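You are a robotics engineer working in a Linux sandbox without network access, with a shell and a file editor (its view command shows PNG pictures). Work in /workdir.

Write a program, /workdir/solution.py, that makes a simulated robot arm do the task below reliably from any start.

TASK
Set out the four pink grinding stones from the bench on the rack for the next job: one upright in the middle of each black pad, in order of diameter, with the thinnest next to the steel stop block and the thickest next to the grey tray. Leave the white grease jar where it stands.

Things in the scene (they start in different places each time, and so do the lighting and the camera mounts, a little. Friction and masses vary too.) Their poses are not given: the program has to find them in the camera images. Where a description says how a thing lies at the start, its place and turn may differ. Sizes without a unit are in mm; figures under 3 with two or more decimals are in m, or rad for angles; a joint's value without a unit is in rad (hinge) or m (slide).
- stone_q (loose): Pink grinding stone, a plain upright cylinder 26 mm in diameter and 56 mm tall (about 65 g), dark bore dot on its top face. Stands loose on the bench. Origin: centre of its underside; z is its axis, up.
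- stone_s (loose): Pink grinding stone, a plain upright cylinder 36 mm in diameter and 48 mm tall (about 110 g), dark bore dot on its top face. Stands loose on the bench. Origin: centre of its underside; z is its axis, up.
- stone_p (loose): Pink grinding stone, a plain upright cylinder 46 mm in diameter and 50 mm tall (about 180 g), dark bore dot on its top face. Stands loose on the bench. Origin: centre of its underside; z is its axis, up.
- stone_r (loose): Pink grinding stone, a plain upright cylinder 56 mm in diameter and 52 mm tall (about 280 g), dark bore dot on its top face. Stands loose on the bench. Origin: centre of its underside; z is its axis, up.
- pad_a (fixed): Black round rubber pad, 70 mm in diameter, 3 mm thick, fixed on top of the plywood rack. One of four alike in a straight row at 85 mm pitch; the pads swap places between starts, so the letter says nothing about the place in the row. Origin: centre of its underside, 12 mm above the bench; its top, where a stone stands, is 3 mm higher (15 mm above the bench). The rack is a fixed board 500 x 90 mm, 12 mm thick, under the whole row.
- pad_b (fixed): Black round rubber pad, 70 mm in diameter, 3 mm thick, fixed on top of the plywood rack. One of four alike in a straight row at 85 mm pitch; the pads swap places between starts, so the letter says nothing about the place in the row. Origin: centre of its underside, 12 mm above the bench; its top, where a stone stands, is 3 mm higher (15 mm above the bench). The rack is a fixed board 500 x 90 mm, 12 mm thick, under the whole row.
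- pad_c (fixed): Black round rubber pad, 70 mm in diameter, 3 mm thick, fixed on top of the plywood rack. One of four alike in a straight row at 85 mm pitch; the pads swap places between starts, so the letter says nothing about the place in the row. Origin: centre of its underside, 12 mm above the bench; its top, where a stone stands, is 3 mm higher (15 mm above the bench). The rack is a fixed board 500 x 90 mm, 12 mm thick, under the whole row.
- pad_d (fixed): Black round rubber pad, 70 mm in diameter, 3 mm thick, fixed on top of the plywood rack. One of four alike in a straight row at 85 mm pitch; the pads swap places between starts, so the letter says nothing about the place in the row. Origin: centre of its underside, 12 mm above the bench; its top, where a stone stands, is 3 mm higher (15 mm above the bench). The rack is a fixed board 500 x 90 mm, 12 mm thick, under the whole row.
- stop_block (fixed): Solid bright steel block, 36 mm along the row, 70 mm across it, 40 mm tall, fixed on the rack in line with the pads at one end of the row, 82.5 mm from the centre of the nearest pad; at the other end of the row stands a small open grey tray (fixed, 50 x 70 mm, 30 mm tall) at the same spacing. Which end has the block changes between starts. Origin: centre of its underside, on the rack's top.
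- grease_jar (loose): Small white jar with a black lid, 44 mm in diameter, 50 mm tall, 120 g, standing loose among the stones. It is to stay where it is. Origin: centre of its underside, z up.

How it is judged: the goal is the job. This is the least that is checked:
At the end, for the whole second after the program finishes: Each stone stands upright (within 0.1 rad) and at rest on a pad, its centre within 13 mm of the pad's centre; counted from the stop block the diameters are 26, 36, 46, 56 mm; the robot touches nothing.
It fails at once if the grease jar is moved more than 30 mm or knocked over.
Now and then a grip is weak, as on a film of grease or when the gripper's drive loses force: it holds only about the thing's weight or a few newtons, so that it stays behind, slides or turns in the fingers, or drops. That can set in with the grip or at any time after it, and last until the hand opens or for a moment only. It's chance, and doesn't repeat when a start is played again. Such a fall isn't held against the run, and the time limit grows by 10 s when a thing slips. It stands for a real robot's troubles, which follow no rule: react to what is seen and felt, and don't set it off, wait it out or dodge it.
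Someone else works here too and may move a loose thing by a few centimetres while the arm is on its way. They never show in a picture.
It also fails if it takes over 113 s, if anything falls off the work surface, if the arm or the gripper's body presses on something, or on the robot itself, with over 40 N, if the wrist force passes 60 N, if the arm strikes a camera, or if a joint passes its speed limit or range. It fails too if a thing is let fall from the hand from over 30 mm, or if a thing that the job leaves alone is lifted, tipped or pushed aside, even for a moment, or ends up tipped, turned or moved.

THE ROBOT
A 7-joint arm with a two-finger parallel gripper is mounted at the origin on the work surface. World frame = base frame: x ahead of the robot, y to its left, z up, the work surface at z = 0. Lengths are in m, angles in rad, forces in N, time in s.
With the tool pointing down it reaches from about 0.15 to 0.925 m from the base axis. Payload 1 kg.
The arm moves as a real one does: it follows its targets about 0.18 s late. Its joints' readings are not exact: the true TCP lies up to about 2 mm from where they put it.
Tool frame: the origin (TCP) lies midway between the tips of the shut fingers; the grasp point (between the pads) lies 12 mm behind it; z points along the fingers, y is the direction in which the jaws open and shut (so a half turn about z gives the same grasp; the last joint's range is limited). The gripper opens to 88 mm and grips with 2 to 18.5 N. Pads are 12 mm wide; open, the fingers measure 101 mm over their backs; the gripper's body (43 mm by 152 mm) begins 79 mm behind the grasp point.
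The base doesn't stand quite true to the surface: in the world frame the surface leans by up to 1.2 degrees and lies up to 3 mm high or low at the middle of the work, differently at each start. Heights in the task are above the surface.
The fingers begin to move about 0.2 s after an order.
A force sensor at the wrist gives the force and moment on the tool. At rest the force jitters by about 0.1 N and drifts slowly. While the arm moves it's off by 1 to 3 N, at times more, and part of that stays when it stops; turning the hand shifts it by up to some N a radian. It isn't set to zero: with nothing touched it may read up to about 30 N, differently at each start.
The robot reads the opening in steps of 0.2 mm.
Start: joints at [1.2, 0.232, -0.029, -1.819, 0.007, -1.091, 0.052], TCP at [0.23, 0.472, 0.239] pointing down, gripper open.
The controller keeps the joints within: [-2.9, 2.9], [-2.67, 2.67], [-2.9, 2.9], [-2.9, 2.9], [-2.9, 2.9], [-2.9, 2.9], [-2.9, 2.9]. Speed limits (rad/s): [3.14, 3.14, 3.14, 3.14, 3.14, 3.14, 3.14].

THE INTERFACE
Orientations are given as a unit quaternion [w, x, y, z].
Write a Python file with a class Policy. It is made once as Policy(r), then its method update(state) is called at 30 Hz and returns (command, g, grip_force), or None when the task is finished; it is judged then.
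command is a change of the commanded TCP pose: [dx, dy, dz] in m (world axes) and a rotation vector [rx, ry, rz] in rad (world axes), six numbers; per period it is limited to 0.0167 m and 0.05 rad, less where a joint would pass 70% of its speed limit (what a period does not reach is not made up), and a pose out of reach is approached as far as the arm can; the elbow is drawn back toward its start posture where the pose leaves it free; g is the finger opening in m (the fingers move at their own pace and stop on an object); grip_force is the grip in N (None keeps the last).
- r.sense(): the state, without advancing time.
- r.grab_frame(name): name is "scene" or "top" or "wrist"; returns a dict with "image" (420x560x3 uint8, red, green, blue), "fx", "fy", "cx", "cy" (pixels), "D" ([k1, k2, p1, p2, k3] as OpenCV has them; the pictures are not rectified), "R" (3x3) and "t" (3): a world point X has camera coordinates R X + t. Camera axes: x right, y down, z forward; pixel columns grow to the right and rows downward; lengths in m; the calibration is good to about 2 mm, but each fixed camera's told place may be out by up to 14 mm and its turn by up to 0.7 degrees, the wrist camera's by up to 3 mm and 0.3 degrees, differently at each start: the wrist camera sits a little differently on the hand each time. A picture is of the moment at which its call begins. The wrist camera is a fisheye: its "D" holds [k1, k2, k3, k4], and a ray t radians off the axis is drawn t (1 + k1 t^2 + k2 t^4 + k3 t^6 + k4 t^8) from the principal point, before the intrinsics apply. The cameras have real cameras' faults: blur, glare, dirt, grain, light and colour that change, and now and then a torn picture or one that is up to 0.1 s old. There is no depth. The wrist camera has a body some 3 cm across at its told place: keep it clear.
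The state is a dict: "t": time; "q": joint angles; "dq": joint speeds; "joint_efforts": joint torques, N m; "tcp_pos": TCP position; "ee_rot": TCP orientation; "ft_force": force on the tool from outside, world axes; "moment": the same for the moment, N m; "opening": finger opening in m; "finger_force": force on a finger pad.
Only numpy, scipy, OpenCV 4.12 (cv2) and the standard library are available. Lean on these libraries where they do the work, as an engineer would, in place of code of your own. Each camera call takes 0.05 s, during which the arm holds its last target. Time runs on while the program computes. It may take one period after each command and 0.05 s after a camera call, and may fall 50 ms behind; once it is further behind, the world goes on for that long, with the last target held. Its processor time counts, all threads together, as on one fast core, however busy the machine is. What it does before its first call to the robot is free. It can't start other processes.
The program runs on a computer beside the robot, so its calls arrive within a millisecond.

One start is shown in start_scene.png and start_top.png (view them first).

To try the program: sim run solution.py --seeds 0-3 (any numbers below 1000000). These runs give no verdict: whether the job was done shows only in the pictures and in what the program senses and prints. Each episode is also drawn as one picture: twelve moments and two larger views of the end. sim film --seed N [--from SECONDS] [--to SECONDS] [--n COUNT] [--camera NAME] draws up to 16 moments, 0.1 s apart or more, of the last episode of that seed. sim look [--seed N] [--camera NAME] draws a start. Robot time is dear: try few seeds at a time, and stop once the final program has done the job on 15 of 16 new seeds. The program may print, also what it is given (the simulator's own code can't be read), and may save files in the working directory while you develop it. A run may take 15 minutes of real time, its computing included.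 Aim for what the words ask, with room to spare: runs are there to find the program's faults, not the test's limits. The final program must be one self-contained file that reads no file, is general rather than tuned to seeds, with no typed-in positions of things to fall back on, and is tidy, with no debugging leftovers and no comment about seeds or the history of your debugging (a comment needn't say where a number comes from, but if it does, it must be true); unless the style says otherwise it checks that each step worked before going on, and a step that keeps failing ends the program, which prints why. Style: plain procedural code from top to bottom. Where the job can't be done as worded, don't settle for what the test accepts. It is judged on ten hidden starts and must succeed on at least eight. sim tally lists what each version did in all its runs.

View /workdir/start_scene.png

View /workdir/start_top.png

```bash
cd /workdir; ls -la; sim --help; sim run --help; sim look --help; sim film --help; nproc; python3 -c "import cv2,scipy,numpy;print(cv2.__version__,scipy.__version__,numpy.__version__)"
```

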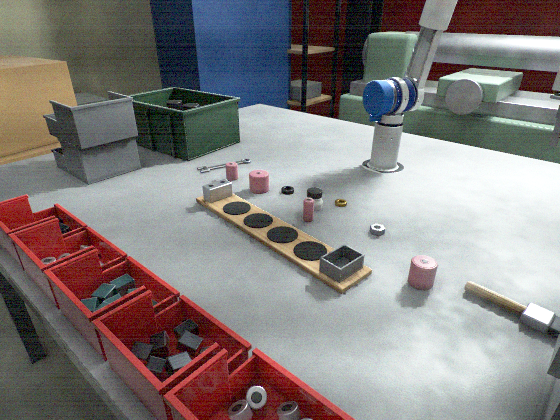

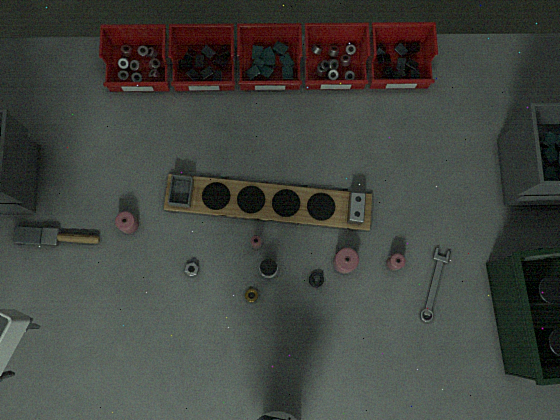

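```text
total 908
drwxr-xr-x  3 agent agent   4096 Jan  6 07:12 .
drwxr-xr-x 23 root  root    4096 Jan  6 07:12 ..
drwxr-xr-x  2 agent agent   4096 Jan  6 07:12 pics
-rw-r--r--  1 agent agent 495216 Jan  1  1970 start_scene.png
-rw-r--r--  1 agent agent 419526 Jan  1  1970 start_top.png
usage: sim [-h] {run,look,film,tally} ...

positional arguments:
  {run,look,film,tally}

options:
  -h, --help            show this help message and exit
usage: sim run [-h] [--seeds SEEDS] [--film] program

positional arguments:
  program

options:
  -h, --help     show this help message and exit
  --seeds SEEDS
  --film
usage: sim look [-h] [--seed SEED] [--camera CAMERA]

options:
  -h, --help       show this help message and exit
  --seed SEED
  --camera CAMERA
usage: sim film [-h] [--seed SEED] [--from START] [--to STOP] [--n N]
                [--camera CAMERA]

options:
  -h, --help       show this help message and exit
  --seed SEED
  --from START
  --to STOP
  --n N
  --camera CAMERA
4
4.12.0 1.16.1 2.3.5
```

```bash
cd /workdir; for s in 1 2 3 4 5 6; do sim look --seed $s --camera top; done; sim look --seed 1 --camera wrist; ls pics; sim tally
```

```text
picture: /workdir/pics/look_1.png
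picture: /workdir/pics/look_2.png
picture: /workdir/pics/look_3.png
picture: /workdir/pics/look_4.png
picture: /workdir/pics/look_5.png
picture: /workdir/pics/look_6.png
picture: /workdir/pics/look_7.png
look_1.png
look_2.png
look_3.png
look_4.png
look_5.png
look_6.png
look_7.png
no runs yet
```

```bash
cd /workdir; python3 -c "
import cv2,numpy as np
im=[cv2.imread(f'pics/look_{i}.png') for i in range(1,8)]
print([i.shape for i in im])
cv2.imwrite('m.png',np.vstack([np.hstack(im[0:3]),np.hstack(im[3:6])]))"
```

View /workdir/m.png

View /workdir/pics/look_7.png

```text
[(420, 560, 3), (420, 560, 3), (420, 560, 3), (420, 560, 3), (420, 560, 3), (420, 560, 3), (420, 560, 3)]
```

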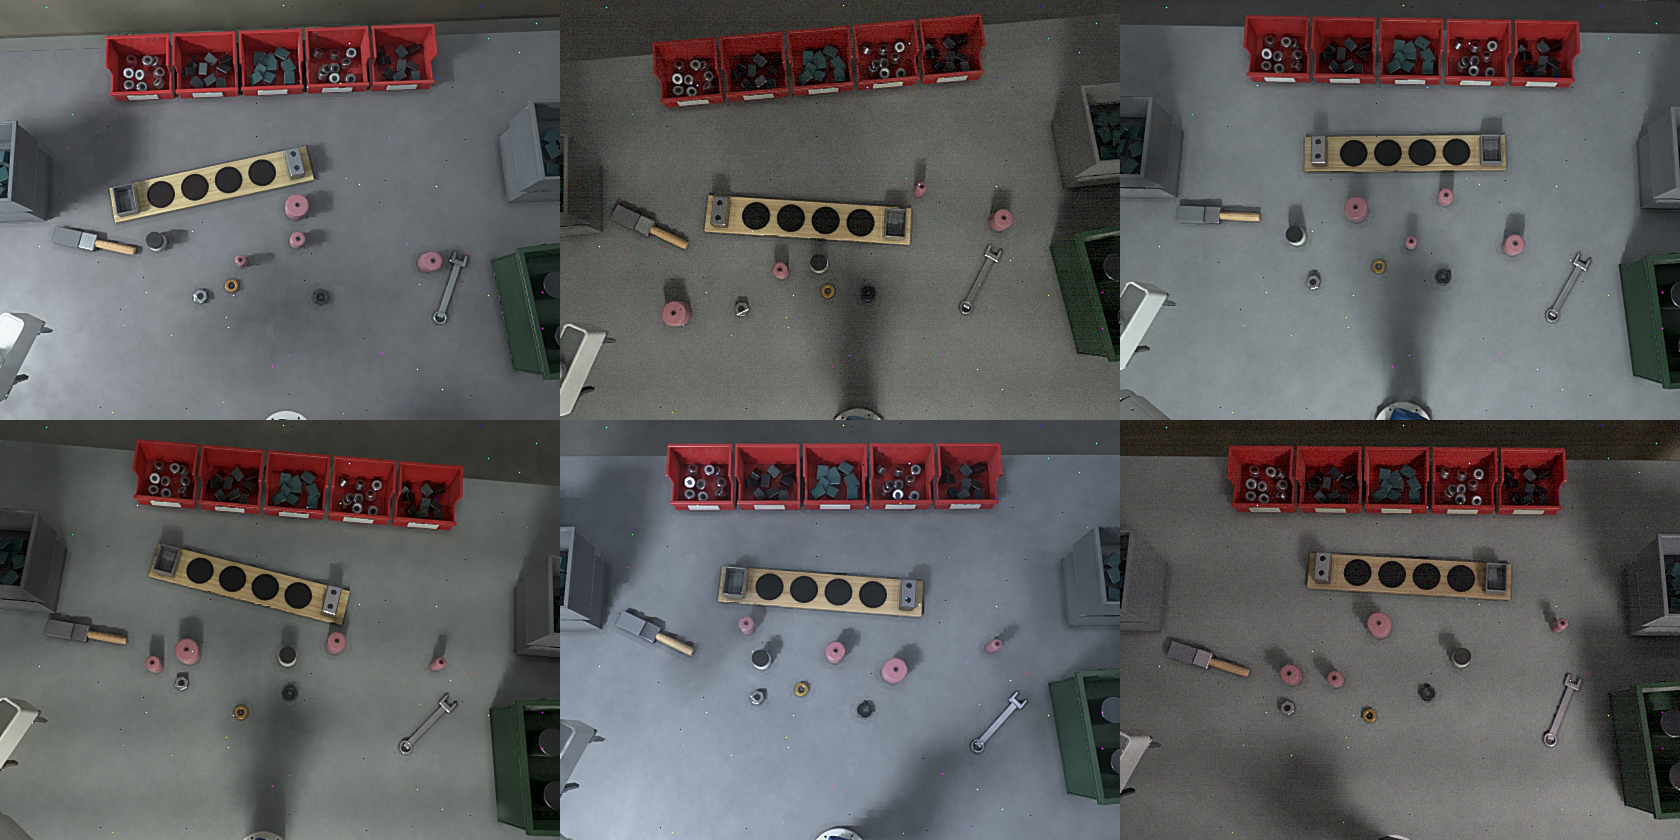

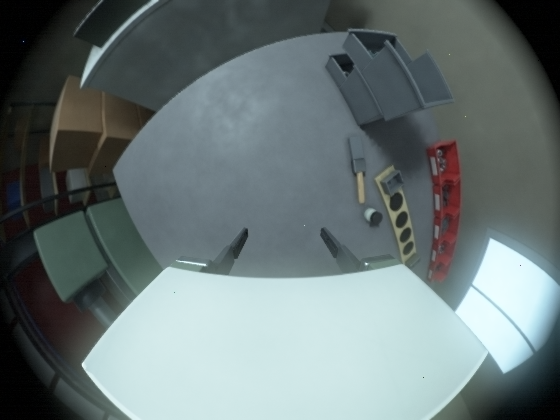

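```bash
cd /workdir; mkdir -p d; cat > probe.py <<'E'
import numpy as np, pickle, time
from scipy.spatial.transform import Rotation as Ro
np.set_printoptions(precision=4,suppress=True)
class Policy:
    def __init__(s,r):
        s.r=r; s.g=s.run(); s.log=[]; s.fr=[]
    def update(s,st):
        s.st=st; s.log.append(st)
        return next(s.g,None)
    def grab(s,n):
        st=s.r.sense(); f=s.r.grab_frame(n); f['st']=st; f['name']=n; s.fr.append(f); return f
    def run(s):
        st=s.st; print(st)
        for n in ['top','top','top','scene','scene','wrist']:
            f=s.grab(n); print(n,{k:v for k,v in f.items() if k not in('image','st')}, -np.array(f['R']).T@f['t'])
        p=np.array(st['tcp_pos']); R=Ro.from_quat(st['ee_rot'],scalar_first=True); print(R.as_matrix())
        print('cam in tool',R.inv().apply(-np.array(f['R']).T@f['t']-p), np.array(f['R'])@R.as_matrix())
        for tp,yaw in [((.4,.2,.2),0),((.4,0,.2),0),((.4,-.2,.2),0),((.4,-.2,.12),0),((.55,0,.12),0),((.45,0,.12),1.2),((.45,0,.12),-1.2),((.45,.1,.12),-1.57)]:
            Rt=Ro.from_euler('z',yaw)*Ro.from_euler('y',np.pi)
            if yaw==0 and tp[1]==.2: print('rot',(Rt*R.inv()).as_rotvec())
            p0=p.copy();R0=R; rv=(Rt*R0.inv()).as_rotvec()
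            n=int(max(np.linalg.norm(tp-p0)/.007,np.linalg.norm(rv)/.025,10))
            for i in range(1,n+1):
                u=i/n; u=u*u*(3-2*u)
                pn=p0+(tp-p0)*u; Rn=Ro.from_rotvec(rv*u)*R0
                yield np.r_[pn-p,(Rn*R.inv()).as_rotvec()],.088,10
                p,R=pn,Rn
            for i in range(20): yield np.zeros(6),.088,10
            print(s.st['t'],s.st['tcp_pos']-p,s.st['q'],s.st['ft_force'])
            s.grab('wrist');s.grab('top');s.grab('scene')
        pickle.dump((s.log,s.fr),open('d/probe.pkl','wb'))
E
sim run probe.py --seeds 1
```

```text
seed 1: ran (19.43 s)
  peaks (forces smoothed over 0.04 s; joint_speed as a share of its limit): {'wrist_N': 0.82, 'joint_speed': 0.69}
  printed:
    {'t': 0.0, 'q': array([ 1.2005,  0.2322, -0.0286, -1.8195,  0.0076, -1.091 ,  0.0521]), 'dq': array([-0.0015,  0.0002,  0.0017,  0.0015,  0.0009,  0.0017,  0.0003]), 'joint_efforts': array([ -0.1945, -10.8143,  -0.4417,   6.6572,  -0.2223,   0.0366,
             0.0136]), 'tcp_pos': array([0.23  , 0.4718, 0.2381]), 'ee_rot': array([ 0.0002,  0.848 ,  0.5299, -0.0004]), 'ft_force': array([ 0.7521, -4.7954, -2.1751]), 'moment': array([-0.0465,  0.0094, -0.0602]), 'finger_force': 0.0, 'opening': 0.088179}
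    top {'fx': 534.5316666666668, 'fy': 534.3800000000001, 'cx': 277.62166666666667, 'cy': 211.76333333333332, 'D': array([0., 0., 0., 0., 0.]), 'R': array([[-0.039 , -0.9992, -0.0128],
           [-0.9811,  0.0408, -0.1891],
           [ 0.1894,  0.0052, -0.9819]]), 't': array([0.0388, 0.5121, 1.2145]), 'name': 'top'} [0.2739 0.0116 1.2898]
    top {'fx': 534.5316666666668, 'fy': 534.3800000000001, 'cx': 277.62166666666667, 'cy': 211.76333333333332, 'D': array([0., 0., 0., 0., 0.]), 'R': array([[-0.039 , -0.9992, -0.0128],
           [-0.9811,  0.0408, -0.1891],
           [ 0.1894,  0.0052, -0.9819]]), 't': array([0.0388, 0.5121, 1.2145]), 'name': 'top'} [0.2739 0.0116 1.2898]
    top {'fx': 534.5316666666668, 'fy': 534.3800000000001, 'cx': 277.62166666666667, 'cy': 211.76333333333332, 'D': array([0., 0., 0., 0., 0.]), 'R': array([[-0.039 , -0.9992, -0.0128],
           [-0.9811,  0.0408, -0.1891],
           [ 0.1894,  0.0052, -0.9819]]), 't': array([0.0388, 0.5121, 1.2145]), 'name': 'top'} [0.2739 0.0116 1.2898]
    scene {'fx': 379.955625, 'fy': 379.955625, 'cx': 281.236875, 'cy': 211.263125, 'D': array([0., 0., 0., 0., 0.]), 'R': array([[-0.6355,  0.7719,  0.0189],
           [ 0.3632,  0.3205, -0.8749],
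           [-0.6814, -0.5491, -0.484 ]]), 't': array([ 0.3155, -0.1736,  1.2172]), 'name': 'scene'} [1.0929 0.4805 0.4312]
    scene {'fx': 379.955625, 'fy': 379.955625, 'cx': 281.236875, 'cy': 211.263125, 'D': array([0., 0., 0., 0., 0.]), 'R': array([[-0.6355,  0.7719,  0.0189],
           [ 0.3632,  0.3205, -0.8749],
           [-0.6814, -0.5491, -0.484 ]]), 't': array([ 0.3155, -0.1736,  1.2172]), 'name': 'scene'} [1.0929 0.4805 0.4312]
    wrist {'fx': 133.4375, 'fy': 133.17499999999998, 'cx': 280.375, 'cy': 207.44375, 'D': array([ 0.1013, -0.0175,  0.    ,  0.    ]), 'R': array([[ 0.8991, -0.4377, -0.0005],
           [-0.4229, -0.8689,  0.2572],
           [-0.113 , -0.231 , -0.9664]]), 't': array([0.0063, 0.4752, 0.5244]), 'name': 'wrist'} [0.2545 0.5368 0.3846]
    [[ 0.4383  0.8988 -0.0005]
     [ 0.8988 -0.4383 -0.0008]
     [-0.001  -0.0001 -1.    ]]
    cam in tool [ 0.069  -0.0065 -0.1465] [[ 0.0007  1.      0.0004]
     [-0.9666  0.0008 -0.2563]
     [-0.2563 -0.0002  0.9666]]
    rot [0.001  0.0005 2.0245]
    3.6333 [ 0.0003 -0.0004  0.0004] [ 0.6158  0.1437 -0.0921 -2.0272  0.0169 -0.972  -2.6252] [ 0.7436 -1.7231 -2.3429]
    5.3833 [ 0.0016  0.0551 -0.0028] [-0.2663  0.0012  0.4997 -2.19   -0.0016 -0.9543 -2.899 ] [ 0.5117 -1.8027 -1.9833]
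    7.1333 [ 0.0257  0.1283 -0.0264] [-1.5733  0.0466  1.7082 -2.2594 -0.1184 -0.9157 -2.8907] [ 0.596  -1.6486 -2.0507]
    8.3167 [ 0.0245  0.128  -0.0274] [-1.0526  0.2686  1.1824 -2.3355 -0.4262 -0.7758 -2.662 ] [ 0.3428 -1.976  -2.1939]
    10.3 [ 0.0256  0.1275 -0.0266] [-0.183   0.4887  0.6224 -1.8935 -0.4033 -0.9178 -2.4521] [ 0.7465 -2.0308 -2.235 ]
    12.6833 [ 0.0258  0.1277 -0.0263] [-0.8638  0.9164  1.7822 -2.271  -0.9824 -1.3299 -2.8961] [-1.3001 -2.0235 -2.0791]
    16.7 [ 0.0257  0.1278 -0.0261] [-0.0368  0.3416  0.4295 -2.0749 -0.1699 -0.8112 -1.4039] [ 1.2851 -3.5915 -2.2283]
    17.9833 [ 0.0258  0.1274 -0.0263] [ 0.2857  0.3961  0.2468 -1.9715 -0.0751 -0.8211 -0.9597] [ 1.3104 -4.1974 -2.3327]
seed 1 drawn, picture: /workdir/pics/film_1_1.png
1 run
```

```bash
cd /workdir; python3 -c "
import cv2,numpy as np,pickle
log,fr=pickle.load(open('d/probe.pkl','rb'))
w=[f['image'][:,:,::-1] for f in fr if f['name']=='wrist']
cv2.imwrite('m.png',np.vstack([np.hstack(w[0:3]),np.hstack(w[3:6]),np.hstack(w[6:9])]))"
```

View /workdir/m.png

View /workdir/pics/film_1_1.png

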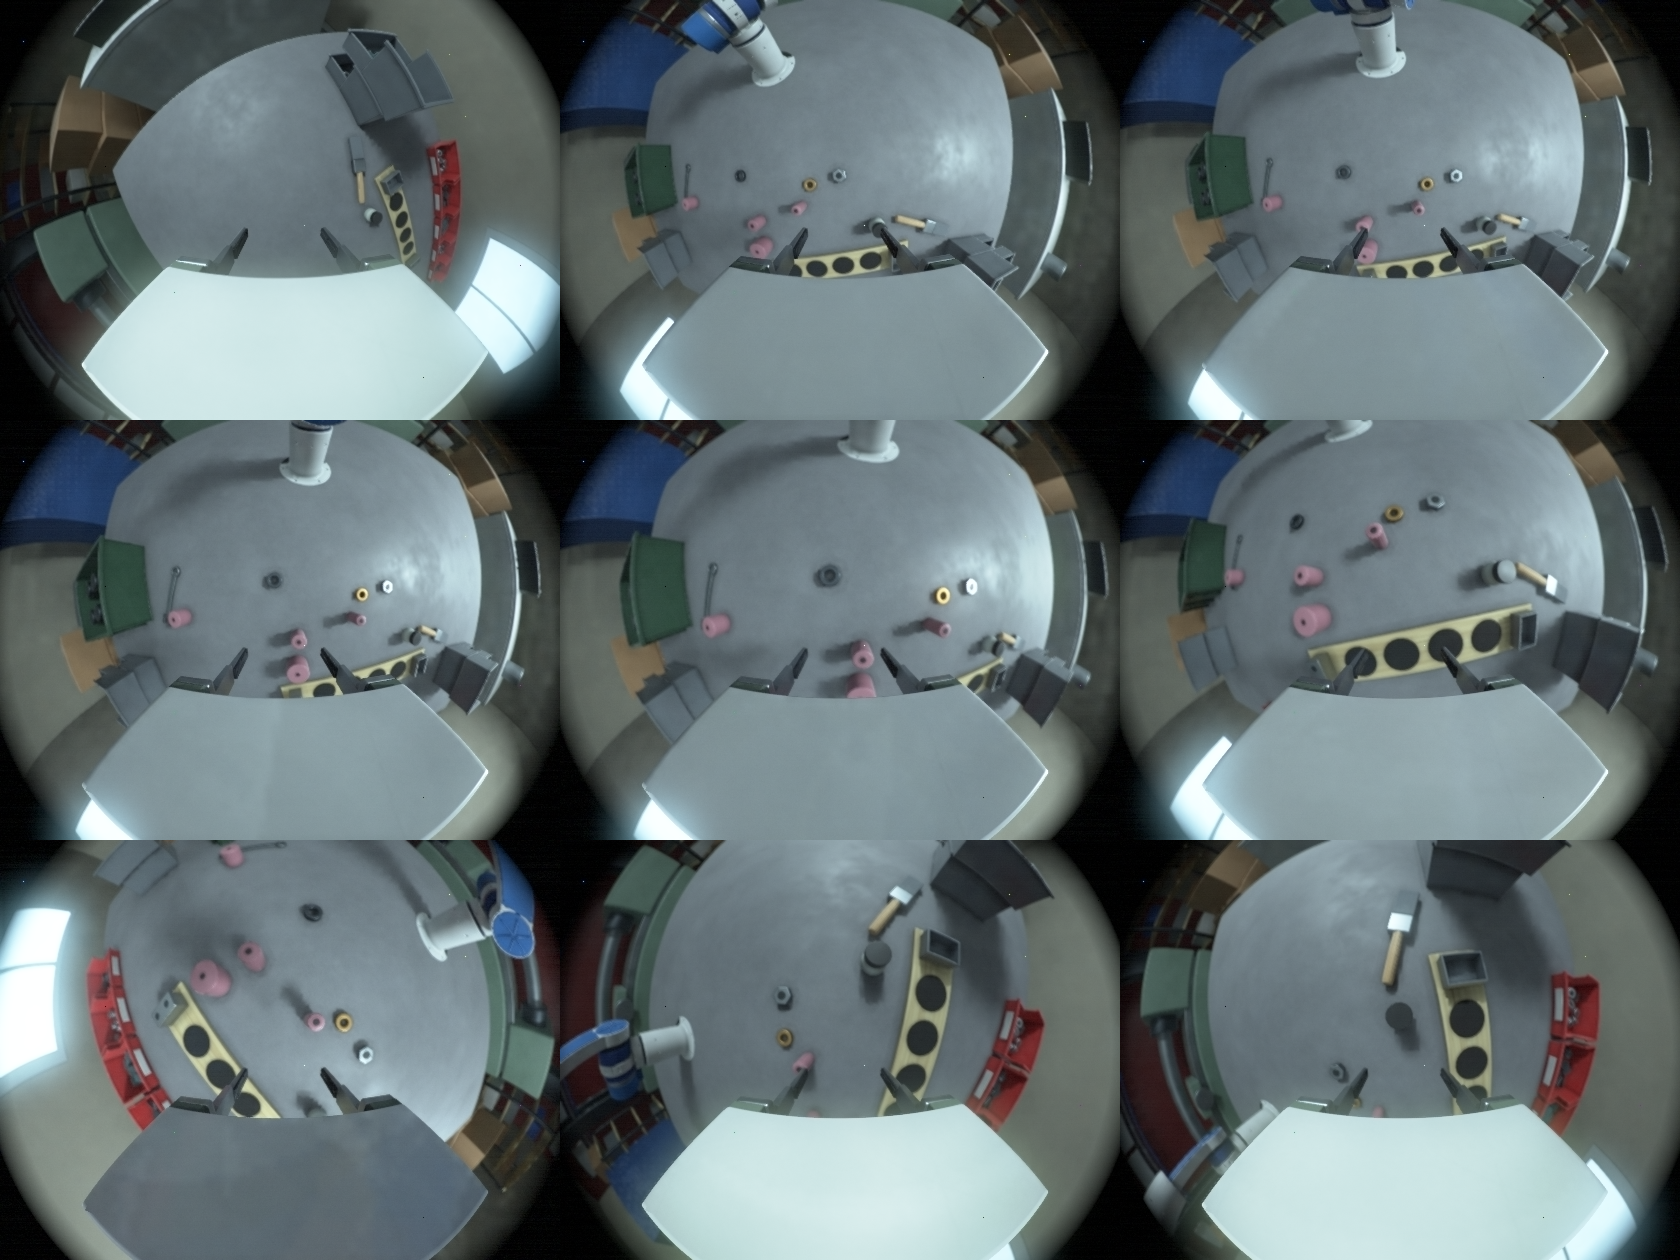

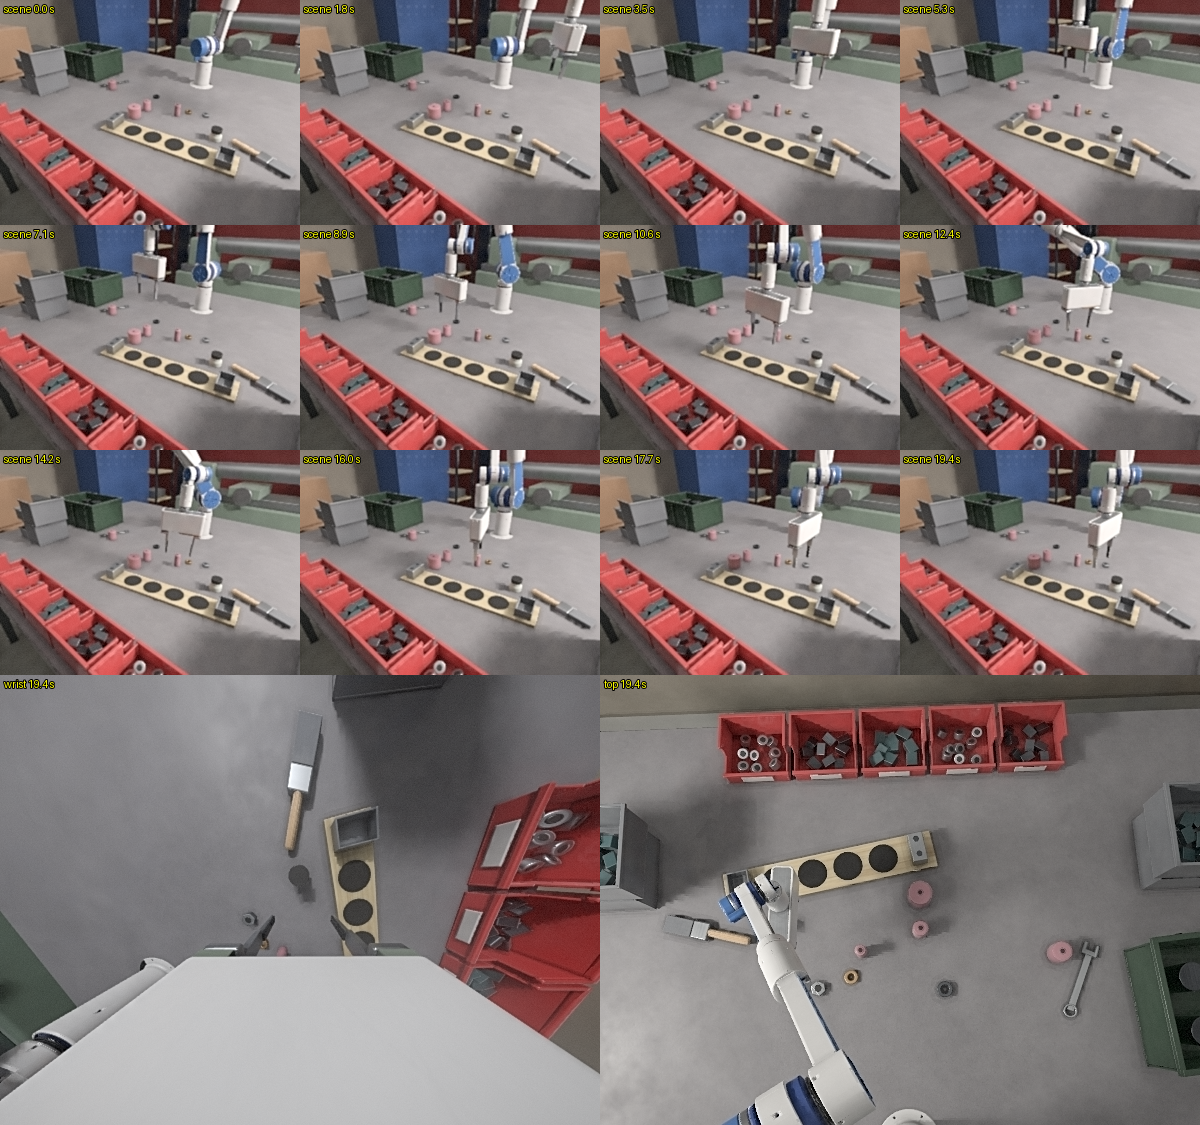

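```bash
cd /workdir; cat > probe.py <<'E'
import numpy as np, pickle, time
from scipy.spatial.transform import Rotation as Ro
np.set_printoptions(precision=4,suppress=True)
class Policy:
    def __init__(s,r):
        s.r=r; s.g=s.run(); s.log=[]; s.fr=[]
    def update(s,st):
        s.st=st; s.log.append(st)
        return next(s.g,None)
    def grab(s,n):
        st=s.r.sense(); f=s.r.grab_frame(n); f['st']=st; f['name']=n; s.fr.append(f); return f
    def run(s):
        st=s.st
        for n in ['top']*5+['scene','scene','wrist']: f=s.grab(n)
        p=np.array(st['tcp_pos']); R=Ro.from_quat(st['ee_rot'],scalar_first=True)
        for tp,yaw in [((.44,.26,.13),1.0),((.5,.09,.13),.3),((.5,-.09,.13),-.3),((.44,-.26,.13),-1.0)]:
            Rt=Ro.from_euler('z',yaw)*Ro.from_euler('x',np.pi)
            p0=p.copy();R0=R; rv=(Rt*R0.inv()).as_rotvec()
            n=int(max(np.linalg.norm(tp-p0)/.008,np.linalg.norm(rv)/.028,10))
            for i in range(1,n+1):
                u=i/n; u=u*u*(3-2*u)
                pn=p0+(tp-p0)*u; Rn=Ro.from_rotvec(rv*u)*R0
                yield np.r_[pn-p,(Rn*R.inv()).as_rotvec()],.088,10
                p,R=pn,Rn
            for i in range(12): yield np.zeros(6),.088,10
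            f=s.grab('wrist');s.grab('wrist');s.grab('wrist')
            st=f['st'];Rm=Ro.from_quat(st['ee_rot'],scalar_first=True)
            print(s.st['t'],s.st['tcp_pos']-p,s.st['q'],Rm.inv().apply(-np.array(f['R']).T@f['t']-st['tcp_pos']))
        pickle.dump((s.log,s.fr),open('d/sv_%d.pkl'%(time.time()*1000),'wb'))
E
sim run probe.py --seeds 0-5; ls d
```

```text
seed 0: ran (7.53 s)
  peaks (forces smoothed over 0.04 s; joint_speed as a share of its limit): {'wrist_N': 0.68, 'joint_speed': 0.2}
  printed:
    2.1 [-0.0002  0.0001  0.0007] [ 0.7214  0.3534 -0.1541 -1.9474  0.0714 -0.8448 -0.4715] [ 0.069  -0.0065 -0.1465]
    3.45 [ 0.      0.0002 -0.0003] [ 0.465   0.3768 -0.2762 -1.935   0.1335 -0.8478 -0.1824] [ 0.069  -0.0065 -0.1465]
    4.7333 [-0.      0.0004 -0.0002] [ 0.1602  0.3925 -0.3408 -1.9252  0.1699 -0.8524  0.0297] [ 0.069  -0.0065 -0.1465]
    6.0833 [0.0005 0.0004 0.0001] [-0.1569  0.4114 -0.3919 -1.9095  0.2022 -0.8596  0.3461] [ 0.069  -0.0065 -0.1465]
seed 1: ran (7.53 s)
  peaks (forces smoothed over 0.04 s; joint_speed as a share of its limit): {'wrist_N': 0.68, 'joint_speed': 0.2}
  printed:
    2.1 [-0.0001  0.0002  0.0007] [ 0.7213  0.3534 -0.1541 -1.9474  0.0716 -0.8446 -0.4715] [ 0.069  -0.0065 -0.1465]
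    3.45 [ 0.0001  0.0003 -0.0002] [ 0.4651  0.3766 -0.2762 -1.9351  0.1337 -0.8475 -0.1823] [ 0.069  -0.0065 -0.1465]
    4.7333 [-0.      0.0005 -0.0002] [ 0.1604  0.3924 -0.3408 -1.9253  0.1699 -0.8522  0.03  ] [ 0.069  -0.0065 -0.1465]
    6.0833 [0.0005 0.0005 0.0001] [-0.1565  0.4113 -0.3921 -1.9097  0.2021 -0.8594  0.3465] [ 0.069  -0.0065 -0.1465]
seed 2: ran (7.53 s)
  peaks (forces smoothed over 0.04 s; joint_speed as a share of its limit): {'wrist_N': 0.68, 'joint_speed': 0.2}; upsets: ['stone_q was moved 19 mm at 4.4 s']
  printed:
    2.1 [-0.0001  0.0004  0.001 ] [ 0.7214  0.3531 -0.154  -1.947   0.0718 -0.8451 -0.4714] [ 0.069  -0.0065 -0.1465]
    3.45 [0.0002 0.0006 0.0001] [ 0.4656  0.3762 -0.2762 -1.9347  0.1336 -0.8479 -0.1817] [ 0.069  -0.0065 -0.1465]
    4.7333 [0.0001 0.0008 0.0002] [ 0.1612  0.3918 -0.3409 -1.9252  0.1697 -0.8523  0.0308] [ 0.069  -0.0065 -0.1465]
    6.0833 [0.0006 0.0008 0.0004] [-0.1555  0.4105 -0.3924 -1.9098  0.2017 -0.8593  0.3476] [ 0.069  -0.0065 -0.1465]
seed 3: ran (7.53 s)
  peaks (forces smoothed over 0.04 s; joint_speed as a share of its limit): {'wrist_N': 0.68, 'joint_speed': 0.2}; upsets: ['stone_q was moved 25 mm at 1.8 s']
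  printed:
    2.1 [-0.0001  0.0005  0.0008] [ 0.7216  0.3536 -0.1538 -1.947   0.0714 -0.8449 -0.4711] [ 0.069  -0.0065 -0.1465]
    3.45 [ 0.0002  0.0006 -0.0003] [ 0.4655  0.377  -0.2759 -1.9346  0.1336 -0.8479 -0.1817] [ 0.069  -0.0065 -0.1465]
    4.7333 [ 0.0001  0.0008 -0.0002] [ 0.161   0.3925 -0.3406 -1.9251  0.1699 -0.8523  0.0306] [ 0.069  -0.0065 -0.1465]
    6.0833 [0.0007 0.0008 0.0001] [-0.156   0.4112 -0.392  -1.9097  0.2021 -0.8592  0.347 ] [ 0.069  -0.0065 -0.1465]
seed 4: ran (7.57 s)
  peaks (forces smoothed over 0.04 s; joint_speed as a share of its limit): {'wrist_N': 0.68, 'joint_speed': 0.2}
  printed:
    2.1 [-0.0002  0.0002  0.0007] [ 0.7213  0.3534 -0.1541 -1.9474  0.0716 -0.8446 -0.4715] [ 0.069  -0.0065 -0.1465]
    3.4833 [ 0.0001  0.0003 -0.0002] [ 0.4636  0.3763 -0.2743 -1.9353  0.1326 -0.8475 -0.1813] [ 0.069  -0.0065 -0.1465]
    4.7667 [ 0.      0.0005 -0.0002] [ 0.1595  0.3921 -0.3396 -1.9255  0.1692 -0.8519  0.0306] [ 0.069  -0.0065 -0.1465]
    6.1167 [0.0005 0.0005 0.0001] [-0.1571  0.4111 -0.3913 -1.9098  0.2017 -0.859   0.3469] [ 0.069  -0.0065 -0.1465]
seed 5: ran (7.57 s)
  peaks (forces smoothed over 0.04 s; joint_speed as a share of its limit): {'wrist_N': 0.68, 'joint_speed': 0.2}
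  printed:
    2.1 [-0.0001  0.0001  0.0005] [ 0.7214  0.3539 -0.154  -1.9473  0.0711 -0.8447 -0.471 ] [ 0.069  -0.0065 -0.1465]
    3.4833 [ 0.      0.0002 -0.0006] [ 0.4633  0.3772 -0.2742 -1.9351  0.1326 -0.8478 -0.1814] [ 0.069  -0.0065 -0.1465]
    4.7667 [-0.      0.0004 -0.0005] [ 0.1589  0.393  -0.3393 -1.9252  0.1695 -0.8524  0.0302] [ 0.069  -0.0065 -0.1465]
    6.1167 [ 0.0004  0.0004 -0.0003] [-0.1581  0.4119 -0.3908 -1.9095  0.2022 -0.8597  0.3462] [ 0.069  -0.0065 -0.1465]
seed 0 drawn, picture: /workdir/pics/film_7_0.png
seed 1 drawn, picture: /workdir/pics/film_7_1.png
seed 2 drawn, picture: /workdir/pics/film_7_2.png
seed 3 drawn, picture: /workdir/pics/film_7_3.png
seed 4 drawn, picture: /workdir/pics/film_7_4.png
seed 5 drawn, picture: /workdir/pics/film_7_5.png
6 run
probe.pkl
sv_1799219700809.pkl
sv_1799219701010.pkl
sv_1799219701506.pkl
sv_1799219702079.pkl
sv_1799219709784.pkl
sv_1799219709960.pkl
```

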